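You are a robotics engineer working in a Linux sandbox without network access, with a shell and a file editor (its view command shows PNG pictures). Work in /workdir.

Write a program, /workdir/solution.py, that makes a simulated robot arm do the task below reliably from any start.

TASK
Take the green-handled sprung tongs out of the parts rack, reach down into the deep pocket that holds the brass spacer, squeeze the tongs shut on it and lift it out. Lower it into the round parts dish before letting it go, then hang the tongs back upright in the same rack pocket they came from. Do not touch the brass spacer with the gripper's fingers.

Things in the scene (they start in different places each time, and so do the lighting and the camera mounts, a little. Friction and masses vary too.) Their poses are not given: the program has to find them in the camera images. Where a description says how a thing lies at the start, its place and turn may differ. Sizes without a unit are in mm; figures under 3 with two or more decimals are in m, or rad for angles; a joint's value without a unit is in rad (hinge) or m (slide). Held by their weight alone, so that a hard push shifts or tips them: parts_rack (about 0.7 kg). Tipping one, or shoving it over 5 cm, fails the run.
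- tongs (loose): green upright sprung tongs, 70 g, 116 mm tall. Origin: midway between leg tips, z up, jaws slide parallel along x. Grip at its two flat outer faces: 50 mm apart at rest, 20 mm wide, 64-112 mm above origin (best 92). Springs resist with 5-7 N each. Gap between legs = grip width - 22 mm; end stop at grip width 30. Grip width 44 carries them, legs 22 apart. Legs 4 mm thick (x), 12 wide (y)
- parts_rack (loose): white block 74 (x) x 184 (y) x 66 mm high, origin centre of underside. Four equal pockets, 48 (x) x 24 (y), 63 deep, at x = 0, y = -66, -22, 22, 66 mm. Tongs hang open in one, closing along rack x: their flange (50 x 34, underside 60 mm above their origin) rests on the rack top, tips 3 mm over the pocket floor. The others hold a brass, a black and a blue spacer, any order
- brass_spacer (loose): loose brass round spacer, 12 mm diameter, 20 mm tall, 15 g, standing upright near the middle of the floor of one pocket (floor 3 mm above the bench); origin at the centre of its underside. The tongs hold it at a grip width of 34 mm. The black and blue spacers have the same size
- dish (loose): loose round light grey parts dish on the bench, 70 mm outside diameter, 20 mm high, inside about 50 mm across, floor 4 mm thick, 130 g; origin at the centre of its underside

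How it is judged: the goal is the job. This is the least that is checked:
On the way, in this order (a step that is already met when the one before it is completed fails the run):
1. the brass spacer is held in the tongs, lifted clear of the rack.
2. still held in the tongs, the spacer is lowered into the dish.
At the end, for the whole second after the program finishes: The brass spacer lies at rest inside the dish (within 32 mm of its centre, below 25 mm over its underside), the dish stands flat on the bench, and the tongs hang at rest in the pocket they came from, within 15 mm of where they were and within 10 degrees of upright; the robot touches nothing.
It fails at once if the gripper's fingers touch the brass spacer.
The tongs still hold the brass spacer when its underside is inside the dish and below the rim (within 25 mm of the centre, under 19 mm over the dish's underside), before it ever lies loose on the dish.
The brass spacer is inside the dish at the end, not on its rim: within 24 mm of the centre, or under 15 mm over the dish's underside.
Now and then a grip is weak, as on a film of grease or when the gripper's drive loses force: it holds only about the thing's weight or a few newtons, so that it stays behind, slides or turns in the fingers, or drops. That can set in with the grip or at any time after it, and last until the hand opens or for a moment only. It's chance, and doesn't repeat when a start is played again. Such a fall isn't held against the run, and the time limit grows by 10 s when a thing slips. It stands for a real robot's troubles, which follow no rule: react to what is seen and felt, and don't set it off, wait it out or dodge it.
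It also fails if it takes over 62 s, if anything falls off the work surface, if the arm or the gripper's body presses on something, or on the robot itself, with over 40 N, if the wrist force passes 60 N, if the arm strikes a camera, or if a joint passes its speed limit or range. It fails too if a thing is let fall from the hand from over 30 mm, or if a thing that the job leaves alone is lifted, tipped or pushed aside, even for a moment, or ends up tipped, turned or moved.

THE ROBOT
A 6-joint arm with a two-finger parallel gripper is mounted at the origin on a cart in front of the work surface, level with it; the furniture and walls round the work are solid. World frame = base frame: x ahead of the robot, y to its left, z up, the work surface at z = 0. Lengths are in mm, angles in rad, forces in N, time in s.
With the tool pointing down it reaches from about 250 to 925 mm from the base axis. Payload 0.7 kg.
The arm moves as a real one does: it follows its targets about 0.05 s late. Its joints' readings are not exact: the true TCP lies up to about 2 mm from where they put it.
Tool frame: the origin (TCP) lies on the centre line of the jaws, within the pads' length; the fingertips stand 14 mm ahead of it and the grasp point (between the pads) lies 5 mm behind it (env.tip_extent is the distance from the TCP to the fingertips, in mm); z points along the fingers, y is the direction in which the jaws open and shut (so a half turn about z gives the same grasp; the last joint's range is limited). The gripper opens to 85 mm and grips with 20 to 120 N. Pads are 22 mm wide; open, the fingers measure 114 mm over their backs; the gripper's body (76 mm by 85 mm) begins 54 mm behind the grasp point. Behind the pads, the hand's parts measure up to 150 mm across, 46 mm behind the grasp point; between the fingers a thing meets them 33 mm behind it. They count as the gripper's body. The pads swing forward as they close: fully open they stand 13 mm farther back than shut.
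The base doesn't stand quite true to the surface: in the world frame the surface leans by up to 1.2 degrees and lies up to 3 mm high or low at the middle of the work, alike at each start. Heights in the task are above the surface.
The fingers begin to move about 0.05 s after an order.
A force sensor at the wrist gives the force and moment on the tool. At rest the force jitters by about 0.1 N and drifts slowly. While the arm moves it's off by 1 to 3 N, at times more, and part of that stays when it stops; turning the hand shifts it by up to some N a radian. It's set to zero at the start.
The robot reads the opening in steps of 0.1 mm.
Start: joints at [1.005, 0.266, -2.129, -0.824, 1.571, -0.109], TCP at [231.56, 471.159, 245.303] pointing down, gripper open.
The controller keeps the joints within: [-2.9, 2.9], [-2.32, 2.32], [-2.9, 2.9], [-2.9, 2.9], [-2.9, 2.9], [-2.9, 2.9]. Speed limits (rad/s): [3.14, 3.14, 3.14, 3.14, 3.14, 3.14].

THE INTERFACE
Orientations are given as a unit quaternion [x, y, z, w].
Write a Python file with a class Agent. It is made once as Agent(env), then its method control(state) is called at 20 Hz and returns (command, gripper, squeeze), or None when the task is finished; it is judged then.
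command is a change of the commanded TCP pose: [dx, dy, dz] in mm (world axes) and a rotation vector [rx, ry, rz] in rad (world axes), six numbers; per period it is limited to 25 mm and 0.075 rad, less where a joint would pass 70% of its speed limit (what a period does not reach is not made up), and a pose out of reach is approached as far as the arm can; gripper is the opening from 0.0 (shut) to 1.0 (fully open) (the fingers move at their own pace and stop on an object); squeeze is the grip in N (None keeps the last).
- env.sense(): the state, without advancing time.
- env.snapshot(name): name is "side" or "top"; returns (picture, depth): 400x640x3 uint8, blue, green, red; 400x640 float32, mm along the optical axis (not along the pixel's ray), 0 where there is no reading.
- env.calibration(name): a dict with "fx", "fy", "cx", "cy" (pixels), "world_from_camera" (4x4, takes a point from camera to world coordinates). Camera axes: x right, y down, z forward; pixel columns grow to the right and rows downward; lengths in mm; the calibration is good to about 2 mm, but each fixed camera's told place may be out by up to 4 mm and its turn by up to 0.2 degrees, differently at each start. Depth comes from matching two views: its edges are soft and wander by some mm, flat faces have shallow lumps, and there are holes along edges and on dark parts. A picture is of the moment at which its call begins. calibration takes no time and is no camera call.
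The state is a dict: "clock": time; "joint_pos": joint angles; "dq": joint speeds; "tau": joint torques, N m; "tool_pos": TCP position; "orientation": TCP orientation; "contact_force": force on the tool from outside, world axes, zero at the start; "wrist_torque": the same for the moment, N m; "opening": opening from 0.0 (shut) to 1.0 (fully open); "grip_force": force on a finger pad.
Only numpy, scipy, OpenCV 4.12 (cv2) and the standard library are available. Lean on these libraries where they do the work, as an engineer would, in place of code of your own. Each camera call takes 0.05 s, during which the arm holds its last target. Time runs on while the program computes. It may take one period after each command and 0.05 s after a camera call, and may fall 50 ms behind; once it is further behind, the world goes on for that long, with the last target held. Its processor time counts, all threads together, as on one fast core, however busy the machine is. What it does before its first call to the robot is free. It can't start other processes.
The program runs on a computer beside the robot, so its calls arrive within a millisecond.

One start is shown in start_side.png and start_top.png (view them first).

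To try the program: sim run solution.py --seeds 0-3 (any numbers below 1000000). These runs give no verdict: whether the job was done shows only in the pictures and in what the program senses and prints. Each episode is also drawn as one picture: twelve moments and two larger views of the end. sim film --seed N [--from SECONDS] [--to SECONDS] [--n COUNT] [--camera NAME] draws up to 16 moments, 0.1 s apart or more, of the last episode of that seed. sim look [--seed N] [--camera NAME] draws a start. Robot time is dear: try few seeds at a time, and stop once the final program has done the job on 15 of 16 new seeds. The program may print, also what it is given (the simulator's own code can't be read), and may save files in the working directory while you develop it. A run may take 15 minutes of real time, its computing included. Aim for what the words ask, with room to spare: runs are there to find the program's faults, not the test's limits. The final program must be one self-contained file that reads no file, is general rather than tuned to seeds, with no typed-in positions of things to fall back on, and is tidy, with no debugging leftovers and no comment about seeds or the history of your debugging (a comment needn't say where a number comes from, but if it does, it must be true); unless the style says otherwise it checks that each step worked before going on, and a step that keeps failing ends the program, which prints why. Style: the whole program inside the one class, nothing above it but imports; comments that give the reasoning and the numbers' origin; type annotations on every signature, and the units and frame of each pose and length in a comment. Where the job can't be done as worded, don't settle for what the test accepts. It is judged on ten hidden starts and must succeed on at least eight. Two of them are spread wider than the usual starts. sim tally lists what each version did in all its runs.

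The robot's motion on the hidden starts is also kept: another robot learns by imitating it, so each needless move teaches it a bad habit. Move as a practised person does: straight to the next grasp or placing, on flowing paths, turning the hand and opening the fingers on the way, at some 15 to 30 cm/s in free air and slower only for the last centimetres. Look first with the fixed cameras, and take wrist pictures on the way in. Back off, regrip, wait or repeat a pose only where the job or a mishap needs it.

View /workdir/start_side.png

View /workdir/start_top.png

```bash
cd /workdir; ls -la; sim --help; sim run --help; sim film --help; sim look --help; nproc; python3 -V
```

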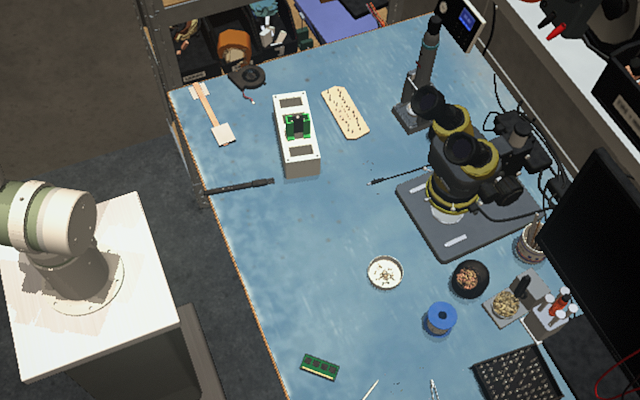

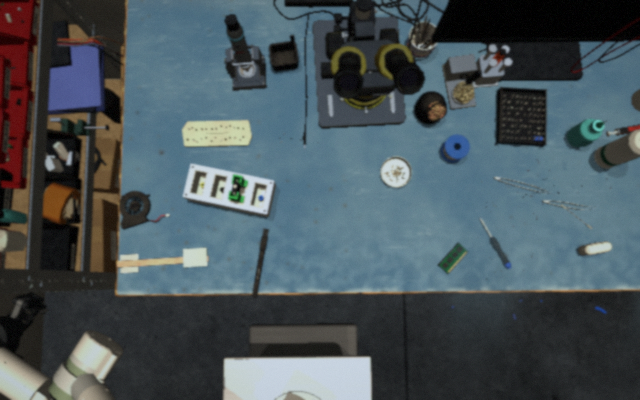

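```text
total 768
drwxr-xr-x  3 agent agent   4096 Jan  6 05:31 .
drwxr-xr-x 23 root  root    4096 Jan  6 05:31 ..
drwxr-xr-x  2 agent agent   4096 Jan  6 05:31 pics
-rw-r--r--  1 agent agent 396410 Jan  1  1970 start_side.png
-rw-r--r--  1 agent agent 375325 Jan  1  1970 start_top.png
usage: sim [-h] {run,look,film,tally} ...

positional arguments:
  {run,look,film,tally}

options:
  -h, --help            show this help message and exit
usage: sim run [-h] [--seeds SEEDS] [--film] program

positional arguments:
  program

options:
  -h, --help     show this help message and exit
  --seeds SEEDS
  --film
usage: sim film [-h] [--seed SEED] [--from START] [--to STOP] [--n N]
                [--camera CAMERA]

options:
  -h, --help       show this help message and exit
  --seed SEED
  --from START
  --to STOP
  --n N
  --camera CAMERA
usage: sim look [-h] [--seed SEED] [--camera CAMERA]

options:
  -h, --help       show this help message and exit
  --seed SEED
  --camera CAMERA
4
Python 3.13.15
```

```bash
cd /workdir; mkdir -p data; cat > grab.py <<'E'
import numpy as np, pickle, time, glob
class Agent:
    def __init__(self, env):
        self.env=env
    def control(self, state):
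        e=self.env
        d={'state':state,'tip':e.tip_extent}
        for n in ('top','side'):
            d[n]=[e.snapshot(n) for _ in range(3)]
            d['cal_'+n]=e.calibration(n)
        k=len(glob.glob('data/*.pkl'))
        pickle.dump(d,open('data/%d_%d.pkl'%(k,int(d['cal_top']['world_from_camera'][0][3]*1000)%1000),'wb'))
        print(state, d['cal_top'], d['cal_side'], e.tip_extent, [a for a in dir(e) if not a.startswith('_')])
        return None
E
sim run grab.py --seeds 0-5; ls data pics; sim tally
```

```text
seed 0: ran (1.6 s)
  peaks (forces smoothed over 0.04 s; joint_speed as a share of its limit): {'wrist_N': 0.02, 'joint_speed': 0.0}
  printed:
    {'clock': 0.0, 'joint_pos': array([ 1.00487873,  0.26618762, -2.12902883, -0.82312642,  1.57079738,
           -0.10915459]), 'dq': array([ 4.37014612e-04, -2.07654104e-04, -6.89691322e-04, -3.93672411e-04,
           -6.84790482e-04, -3.69535110e-05]), 'tau': array([ 2.29917190e-02, -2.11951018e+01,  1.14828584e+01, -2.54076404e+00,
            1.91178886e-03,  7.61819103e-03]), 'tool_pos': array([231.42318761, 470.9217736 , 244.81415037]), 'orientation': array([ 8.48835869e-01,  5.28656078e-01, -5.83284040e-04,  2.79635017e-04]), 'contact_force': array([0., 0., 0.]), 'wrist_torque': array([-2.80681087e-05, -3.94927256e-04,  2.38895604e-04]), 'grip_force': 0.0, 'opening': 0.9993208430913348} {'fx': 604.3150143904143, 'fy': 604.3150143904143, 'cx': 313.8186931005289, 'cy': 195.55051045356095, 'world_from_camera': array([[ 4.11768114e-03, -9.93422973e-01,  1.14428327e-01,
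             3.43508013e+02],
           [-9.99844319e-01, -6.05338034e-03, -1.65739293e-02,
            -4.82158160e+00],
           [ 1.71576003e-02, -1.14342267e-01, -9.93293241e-01,
             1.34238559e+03],
           [ 0.00000000e+00,  0.00000000e+00,  0.00000000e+00,
             1.00000000e+00]])} {'fx': 636.769301906355, 'fy': 636.769301906355, 'cx': 314.0860761902088, 'cy': 207.952101617555, 'world_from_camera': array([[ 8.87478744e-01, -4.03501146e-01,  2.22639402e-01,
             1.84023136e+02],
           [-4.60744651e-01, -7.66603602e-01,  4.47250806e-01,
            -6.40205421e+02],
           [-9.79004524e-03, -4.99505498e-01, -8.66255397e-01,
             1.17266734e+03],
           [ 0.00000000e+00,  0.00000000e+00,  0.00000000e+00,
             1.00000000e+00]])} 14.0 ['MotionError', 'calibration', 'sense', 'snapshot', 'tip_extent']
seed 1: ran (1.6 s)
  peaks (forces smoothed over 0.04 s; joint_speed as a share of its limit): {'wrist_N': 0.02, 'joint_speed': 0.0}
  printed:
    {'clock': 0.0, 'joint_pos': array([ 1.00490416,  0.26621093, -2.12906429, -0.82315174,  1.57080457,
           -0.10908733]), 'dq': array([-8.43933718e-05,  1.59902160e-04, -5.78483988e-04, -1.11245599e-04,
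            7.66125182e-04,  6.20943625e-04]), 'tau': array([ 2.70970420e-02, -2.12199267e+01,  1.14922282e+01, -2.53795259e+00,
            2.28316012e-02,  1.76751096e-02]), 'tool_pos': array([231.40396505, 470.91895258, 244.79202205]), 'orientation': array([ 8.48846919e-01,  5.28638315e-01, -5.99904499e-04,  2.83669223e-04]), 'contact_force': array([0., 0., 0.]), 'wrist_torque': array([0.00457743, 0.00305144, 0.00172483]), 'grip_force': 0.0, 'opening': 0.9993208430913348} {'fx': 604.3150143904143, 'fy': 604.3150143904143, 'cx': 313.8186931005289, 'cy': 195.55051045356095, 'world_from_camera': array([[-1.92498102e-02, -9.95777600e-01,  8.97575362e-02,
             3.45745207e+02],
           [-9.99587850e-01,  1.72554323e-02, -2.29429593e-02,
            -1.63096884e+01],
           [ 2.12972799e-02, -9.01621903e-02, -9.95699355e-01,
             1.33965315e+03],
           [ 0.00000000e+00,  0.00000000e+00,  0.00000000e+00,
             1.00000000e+00]])} {'fx': 636.769301906355, 'fy': 636.769301906355, 'cx': 314.0860761902088, 'cy': 207.952101617555, 'world_from_camera': array([[ 8.99438082e-01, -3.85507511e-01,  2.05900694e-01,
             2.01652006e+02],
           [-4.37041206e-01, -7.90688327e-01,  4.28727133e-01,
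            -6.34659983e+02],
           [-2.47425477e-03, -4.75600598e-01, -8.79657859e-01,
             1.19546970e+03],
           [ 0.00000000e+00,  0.00000000e+00,  0.00000000e+00,
             1.00000000e+00]])} 14.0 ['MotionError', 'calibration', 'sense', 'snapshot', 'tip_extent']
seed 2: ran (1.6 s)
  peaks (forces smoothed over 0.04 s; joint_speed as a share of its limit): {'wrist_N': 0.02, 'joint_speed': 0.0}
  printed:
    {'clock': 0.0, 'joint_pos': array([ 1.00493839,  0.2662118 , -2.12904794, -0.82312879,  1.5707769 ,
           -0.10906693]), 'dq': array([-0.00017842, -0.00031086,  0.00054486,  0.00019218,  0.00040078,
           -0.00059137]), 'tau': array([ 2.30597279e-02, -2.12366142e+01,  1.14821186e+01, -2.54114144e+00,
            3.62958610e-03, -1.35912106e-02]), 'tool_pos': array([231.39405473, 470.92623351, 244.794286  ]), 'orientation': array([ 8.48843257e-01,  5.28644190e-01, -5.97265723e-04,  2.97768746e-04]), 'contact_force': array([0., 0., 0.]), 'wrist_torque': array([-7.02687664e-05,  6.65000786e-04,  5.01472738e-04]), 'grip_force': 0.0, 'opening': 0.9993208430913348} {'fx': 604.3150143904143, 'fy': 604.3150143904143, 'cx': 313.8186931005289, 'cy': 195.55051045356095, 'world_from_camera': array([[-2.89602397e-02, -9.93514011e-01,  1.09960055e-01,
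             3.30383362e+02],
           [-9.99534944e-01,  2.77321781e-02, -1.26815510e-02,
            -2.24738838e+01],
           [ 9.54986673e-03, -1.10276178e-01, -9.93855102e-01,
             1.36645285e+03],
           [ 0.00000000e+00,  0.00000000e+00,  0.00000000e+00,
             1.00000000e+00]])} {'fx': 636.769301906355, 'fy': 636.769301906355, 'cx': 314.0860761902088, 'cy': 207.952101617555, 'world_from_camera': array([[ 8.99104651e-01, -3.79457298e-01,  2.18226911e-01,
             2.06154384e+02],
           [-4.37677511e-01, -7.71314394e-01,  4.62074129e-01,
            -6.41023782e+02],
           [-7.01584257e-03, -5.10966010e-01, -8.59572286e-01,
             1.19027845e+03],
           [ 0.00000000e+00,  0.00000000e+00,  0.00000000e+00,
             1.00000000e+00]])} 14.0 ['MotionError', 'calibration', 'sense', 'snapshot', 'tip_extent']
seed 3: ran (1.6 s)
  peaks (forces smoothed over 0.04 s; joint_speed as a share of its limit): {'wrist_N': 0.02, 'joint_speed': 0.0}
  printed:
    {'clock': 0.0, 'joint_pos': array([ 1.00491372,  0.26620722, -2.12907334, -0.82313168,  1.57083879,
           -0.10910073]), 'dq': array([-0.00030259,  0.00040372,  0.0001479 ,  0.00034227, -0.00020505,
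           -0.00041431]), 'tau': array([ 7.21485173e-03, -2.12646510e+01,  1.14778536e+01, -2.51990237e+00,
            1.25630683e-02, -2.66920483e-03]), 'tool_pos': array([231.38927505, 470.9180117 , 244.78698597]), 'orientation': array([ 8.48840848e-01,  5.28648047e-01, -6.18758562e-04,  2.73741338e-04]), 'contact_force': array([0., 0., 0.]), 'wrist_torque': array([-0.00360356,  0.00056442,  0.00274708]), 'grip_force': 0.0, 'opening': 0.9993208430913348} {'fx': 604.3150143904143, 'fy': 604.3150143904143, 'cx': 313.8186931005289, 'cy': 195.55051045356095, 'world_from_camera': array([[-1.25254182e-02, -9.95173867e-01,  9.73246512e-02,
             3.45845406e+02],
           [-9.99869978e-01,  1.14767373e-02, -1.13274544e-02,
            -2.30954381e+01],
           [ 1.01558172e-02, -9.74538780e-02, -9.95188224e-01,
             1.36173132e+03],
           [ 0.00000000e+00,  0.00000000e+00,  0.00000000e+00,
             1.00000000e+00]])} {'fx': 636.769301906355, 'fy': 636.769301906355, 'cx': 314.0860761902088, 'cy': 207.952101617555, 'world_from_camera': array([[ 9.07329620e-01, -3.53857659e-01,  2.27019202e-01,
             1.83744748e+02],
           [-4.20009384e-01, -7.86791420e-01,  4.52273567e-01,
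            -6.44427633e+02],
           [ 1.85762949e-02, -5.05711398e-01, -8.62502697e-01,
             1.18677694e+03],
           [ 0.00000000e+00,  0.00000000e+00,  0.00000000e+00,
             1.00000000e+00]])} 14.0 ['MotionError', 'calibration', 'sense', 'snapshot', 'tip_extent']
seed 4: ran (1.6 s)
  peaks (forces smoothed over 0.04 s; joint_speed as a share of its limit): {'wrist_N': 0.02, 'joint_speed': 0.0}
  printed:
    {'clock': 0.0, 'joint_pos': array([ 1.00491015,  0.266212  , -2.12905512, -0.82311129,  1.57080987,
           -0.10910246]), 'dq': array([-2.24355155e-05,  2.05533650e-04, -1.49082020e-04, -4.16425996e-04,
           -4.04100523e-04,  1.42402110e-04]), 'tau': array([ 1.97581764e-02, -2.12513029e+01,  1.14777688e+01, -2.53363400e+00,
           -1.33009219e-02, -1.03139847e-02]), 'tool_pos': array([231.3980882 , 470.91752672, 244.78838449]), 'orientation': array([ 8.48841327e-01,  5.28647274e-01, -6.15628198e-04,  2.88278127e-04]), 'contact_force': array([0., 0., 0.]), 'wrist_torque': array([ 0.00063924, -0.0011956 ,  0.00559481]), 'grip_force': 0.0, 'opening': 0.9993208430913348} {'fx': 604.3150143904143, 'fy': 604.3150143904143, 'cx': 313.8186931005289, 'cy': 195.55051045356095, 'world_from_camera': array([[-3.14162993e-02, -9.92714218e-01,  1.16324967e-01,
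             3.47513864e+02],
           [-9.99297546e-01,  2.88172935e-02, -2.39578301e-02,
            -1.78506955e+01],
           [ 2.04311079e-02, -1.16995920e-01, -9.92922215e-01,
             1.33714009e+03],
           [ 0.00000000e+00,  0.00000000e+00,  0.00000000e+00,
             1.00000000e+00]])} {'fx': 636.769301906355, 'fy': 636.769301906355, 'cx': 314.0860761902088, 'cy': 207.952101617555, 'world_from_camera': array([[ 8.96034485e-01, -3.80448157e-01,  2.28869837e-01,
             1.90763854e+02],
           [-4.43785470e-01, -7.82895480e-01,  4.36037985e-01,
            -6.32693184e+02],
           [ 1.32913134e-02, -4.92274179e-01, -8.70338712e-01,
             1.19599501e+03],
           [ 0.00000000e+00,  0.00000000e+00,  0.00000000e+00,
             1.00000000e+00]])} 14.0 ['MotionError', 'calibration', 'sense', 'snapshot', 'tip_extent']
seed 5: ran (1.6 s)
  peaks (forces smoothed over 0.04 s; joint_speed as a share of its limit): {'wrist_N': 0.02, 'joint_speed': 0.0}
  printed:
    {'clock': 0.0, 'joint_pos': array([ 1.00491564,  0.26618503, -2.12906173, -0.82317046,  1.5708147 ,
           -0.10913441]), 'dq': array([ 2.64854830e-04,  8.22740607e-04, -3.02212143e-04, -7.52834837e-04,
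            1.76289965e-04, -4.88086072e-05]), 'tau': array([ 2.16307558e-02, -2.12860000e+01,  1.14588070e+01, -2.52490840e+00,
           -1.83819883e-02,  8.85935862e-03]), 'tool_pos': array([231.39962371, 470.92710054, 244.80968058]), 'orientation': array([ 8.48831453e-01,  5.28663177e-01, -5.80839332e-04,  2.68873956e-04]), 'contact_force': array([0., 0., 0.]), 'wrist_torque': array([-0.00538439, -0.00189375, -0.00045936]), 'grip_force': 0.0, 'opening': 0.9993208430913348} {'fx': 604.3150143904143, 'fy': 604.3150143904143, 'cx': 313.8186931005289, 'cy': 195.55051045356095, 'world_from_camera': array([[-1.83941427e-02, -9.92397705e-01,  1.21689981e-01,
             3.21436505e+02],
           [-9.99690291e-01,  1.62143208e-02, -1.88790492e-02,
            -1.68582192e+01],
           [ 1.67624047e-02, -1.21999556e-01, -9.92388598e-01,
             1.36666598e+03],
           [ 0.00000000e+00,  0.00000000e+00,  0.00000000e+00,
             1.00000000e+00]])} {'fx': 636.769301906355, 'fy': 636.769301906355, 'cx': 314.0860761902088, 'cy': 207.952101617555, 'world_from_camera': array([[ 9.14487543e-01, -3.53001367e-01,  1.97743696e-01,
             2.13640248e+02],
           [-4.04517244e-01, -7.86953911e-01,  4.65907009e-01,
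            -6.44887416e+02],
           [-8.85063606e-03, -5.06056890e-01, -8.62454689e-01,
             1.18033926e+03],
           [ 0.00000000e+00,  0.00000000e+00,  0.00000000e+00,
             1.00000000e+00]])} 14.0 ['MotionError', 'calibration', 'sense', 'snapshot', 'tip_extent']
6 run
data:
0_508.pkl
1_383.pkl
2_845.pkl
3_745.pkl
4_436.pkl
5_513.pkl

pics:
version 1, grab.py: 6 runs, on seeds 0-5; peak wrist force 0 N, highest fall 0 mm, largest shift of a thing to be left alone 0 mm
The program as it stands hasn't run.
```

```bash
cd /workdir; cat > v.py <<'E'
import pickle,glob,cv2,numpy as np
F=sorted(glob.glob('data/*.pkl'))
D=[pickle.load(open(f,'rb')) for f in F]
for n in('top','side'):
    ims=[d[n][0][0] for d in D[:6]]
    cv2.imwrite('pics/all_%s.png'%n,np.vstack([np.hstack(ims[i:i+2]) for i in (0,2,4)]))
for d in D:
  for n in('top','side'):
    a,b=d[n][0],d[n][1]
    m=(a[1]>0)&(b[1]>0)
    print(n,np.std(a[0].astype(float)-b[0]),np.median(np.abs(a[1]-b[1])[m]),m.mean())
E
python3 v.py
```

View /workdir/pics/all_top.png

View /workdir/pics/all_side.png

```text
top 2.3504363292300616 3.9958496 0.85862890625
side 1.344497779298027 3.8648682 0.84344140625
top 2.35420865467142 4.0599976 0.8561328125
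side 1.3435116465056285 3.9455566 0.8372890625
top 2.3518656595318164 4.027954 0.85558203125
side 1.3396319688820184 4.071533 0.8390859375
top 2.346394650261401 3.9858398 0.86269140625
side 1.3010579878895834 3.994995 0.843515625
top 2.3954732083250936 4.0671997 0.849625
side 1.3388260947807868 3.9784546 0.8335859375
top 2.378602501680893 3.9267578 0.8456484375
side 1.3205659268916432 3.932495 0.83837890625
```

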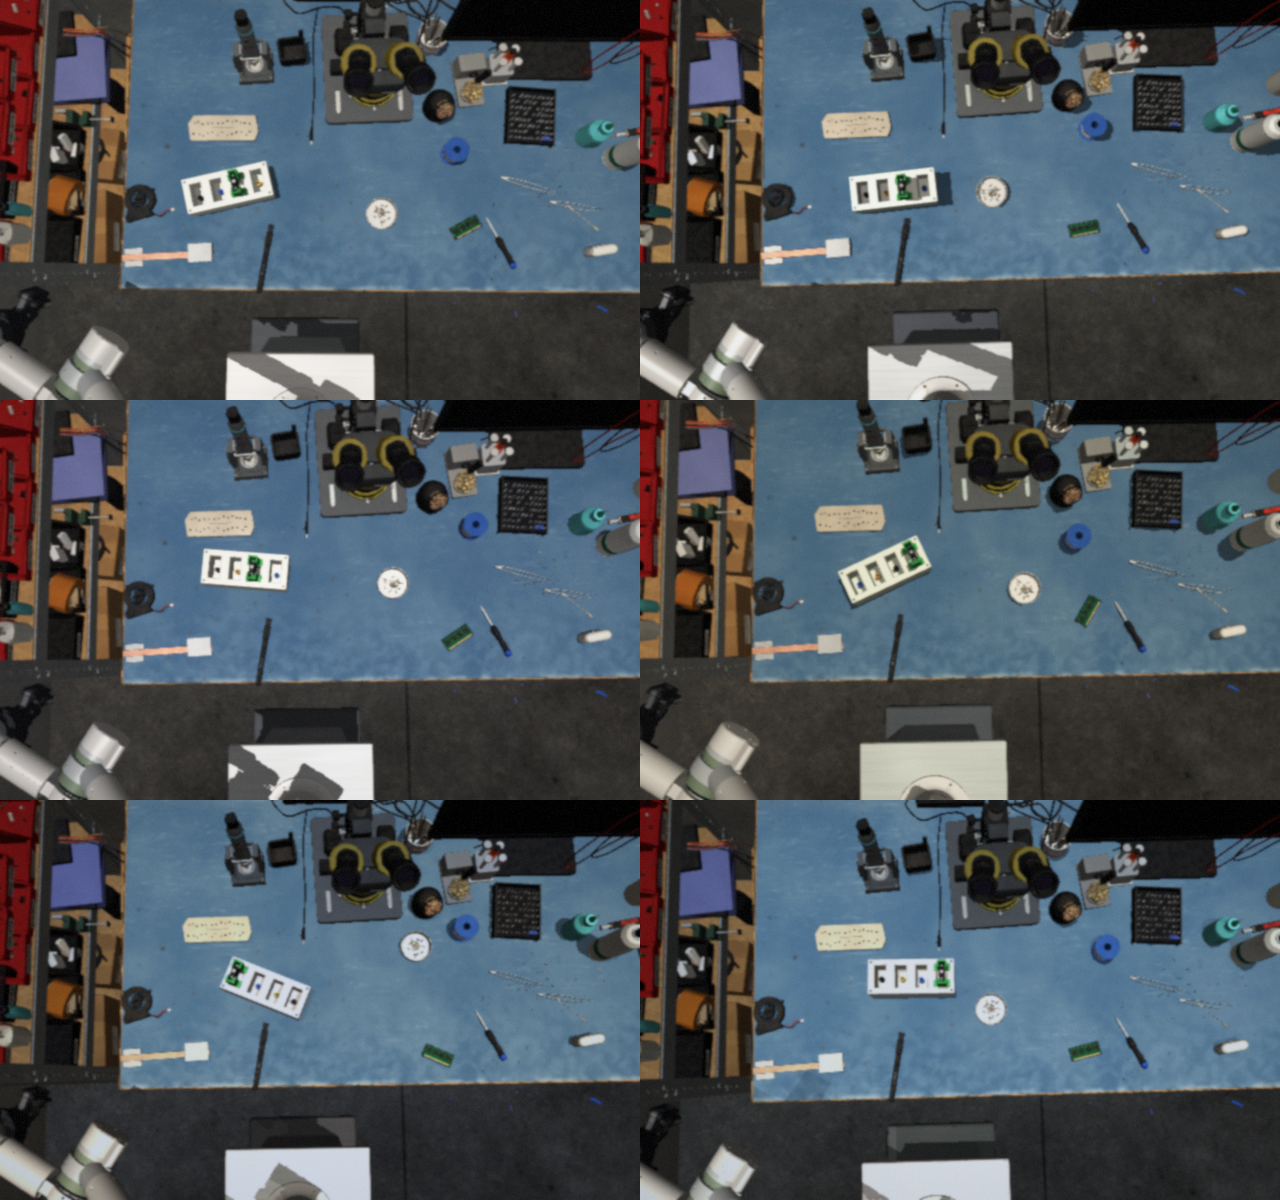

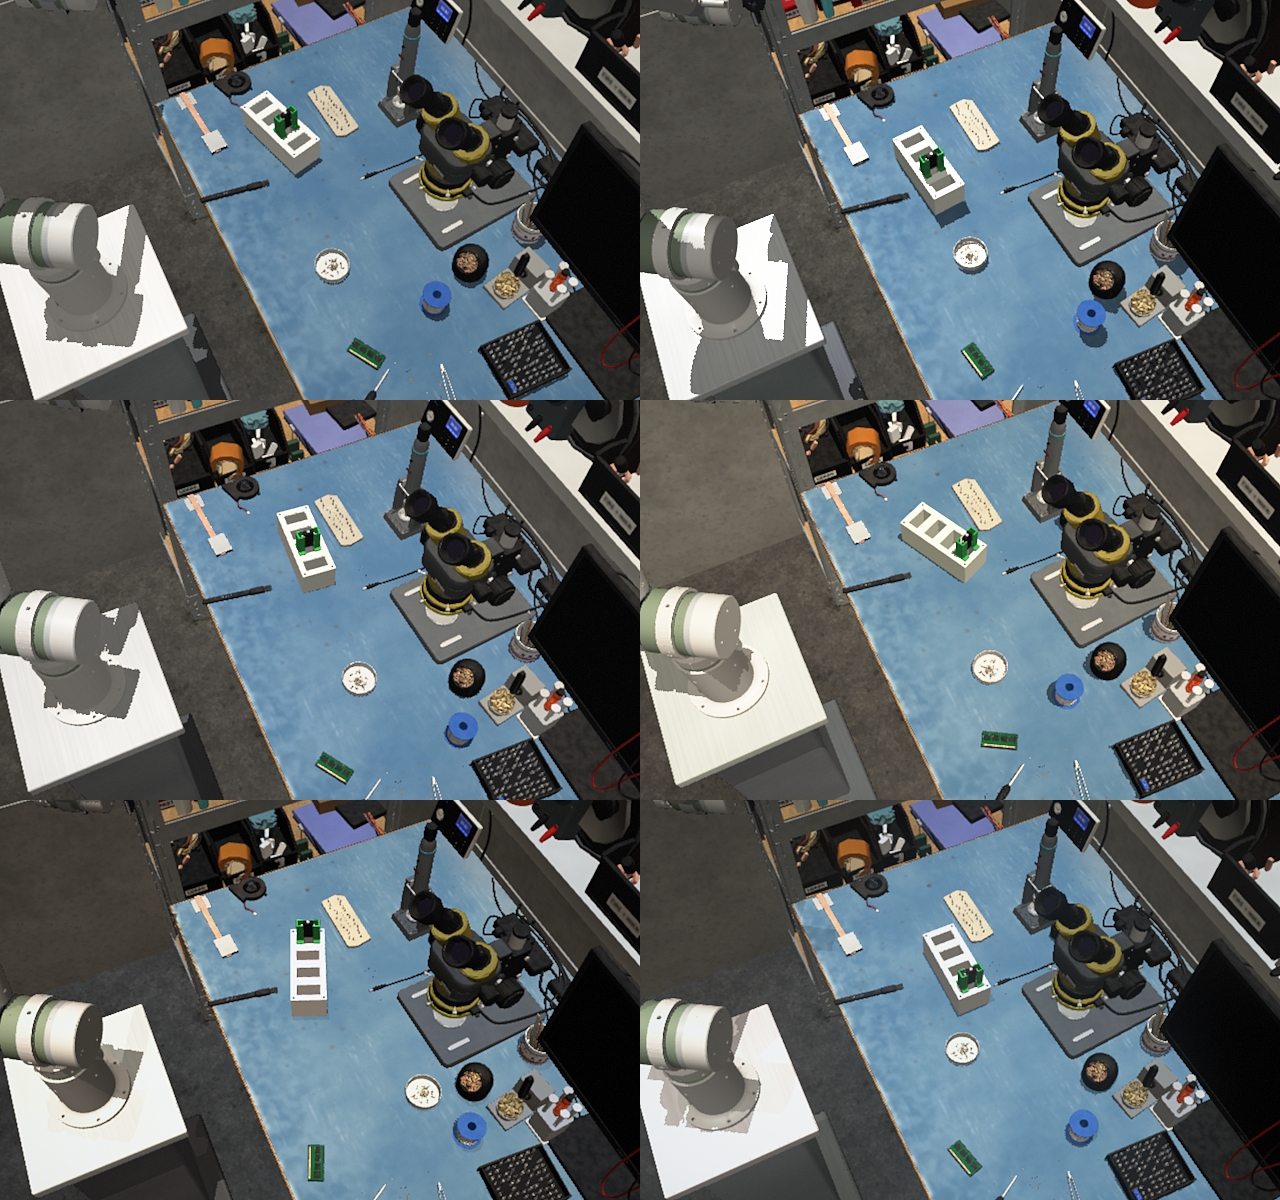

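```bash
cd /workdir; cat > v.py <<'E'
import pickle,glob,cv2,numpy as np
F=sorted(glob.glob('data/*.pkl'))
D=[pickle.load(open(f,'rb')) for f in F]
def cloud(dep,c):
    v,u=np.mgrid[:400,:640]
    P=np.stack([(u-c['cx'])/c['fx']*dep,(v-c['cy'])/c['fy']*dep,dep],-1)
    T=np.array(c['world_from_camera']);return P@T[:3,:3].T+T[:3,3]
ct={'top':[(228,188),(253,190),(245,169),(244,170),(265,187),(270,177)],'side':[(282,130),(289,165),(305,147),(303,140),(309,165),(316,165)]}
dt={'top':[(381,213),(352,192),(392,183),(383,188),(414,146),(350,208)],'side':[(332,265),(330,254),(359,278),(349,266),(423,291),(322,248)]}
for n in ct:
  rows=[]
  for i,d in enumerate(D):
    im=np.mean([s[0] for s in d[n]],0).astype(np.uint8);dep=d[n][0][1]
    z=cloud(dep,d['cal_'+n])[...,2]
    zi=cv2.applyColorMap(np.clip((z+15)*1.8,0,255).astype(np.uint8),cv2.COLORMAP_TURBO);zi[dep==0]=0
    u,v=ct[n][i];a,b=dt[n][i]
    h=35 if n=='top' else 55
    f=lambda x:np.hstack([cv2.resize(x[v-h:v+h,u-55:u+55],None,fx=5,fy=5,interpolation=cv2.INTER_NEAREST),cv2.resize(x[b-h:b+h,a-25:a+25],None,fx=5,fy=5,interpolation=cv2.INTER_NEAREST)])
    rows.append(np.hstack([f(im),f(zi)]))
  cv2.imwrite('pics/z_%s.png'%n,np.vstack(rows[:6 if n=='top' else 3]))
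E
python3 v.py
```

View /workdir/pics/z_top.png

View /workdir/pics/z_side.png

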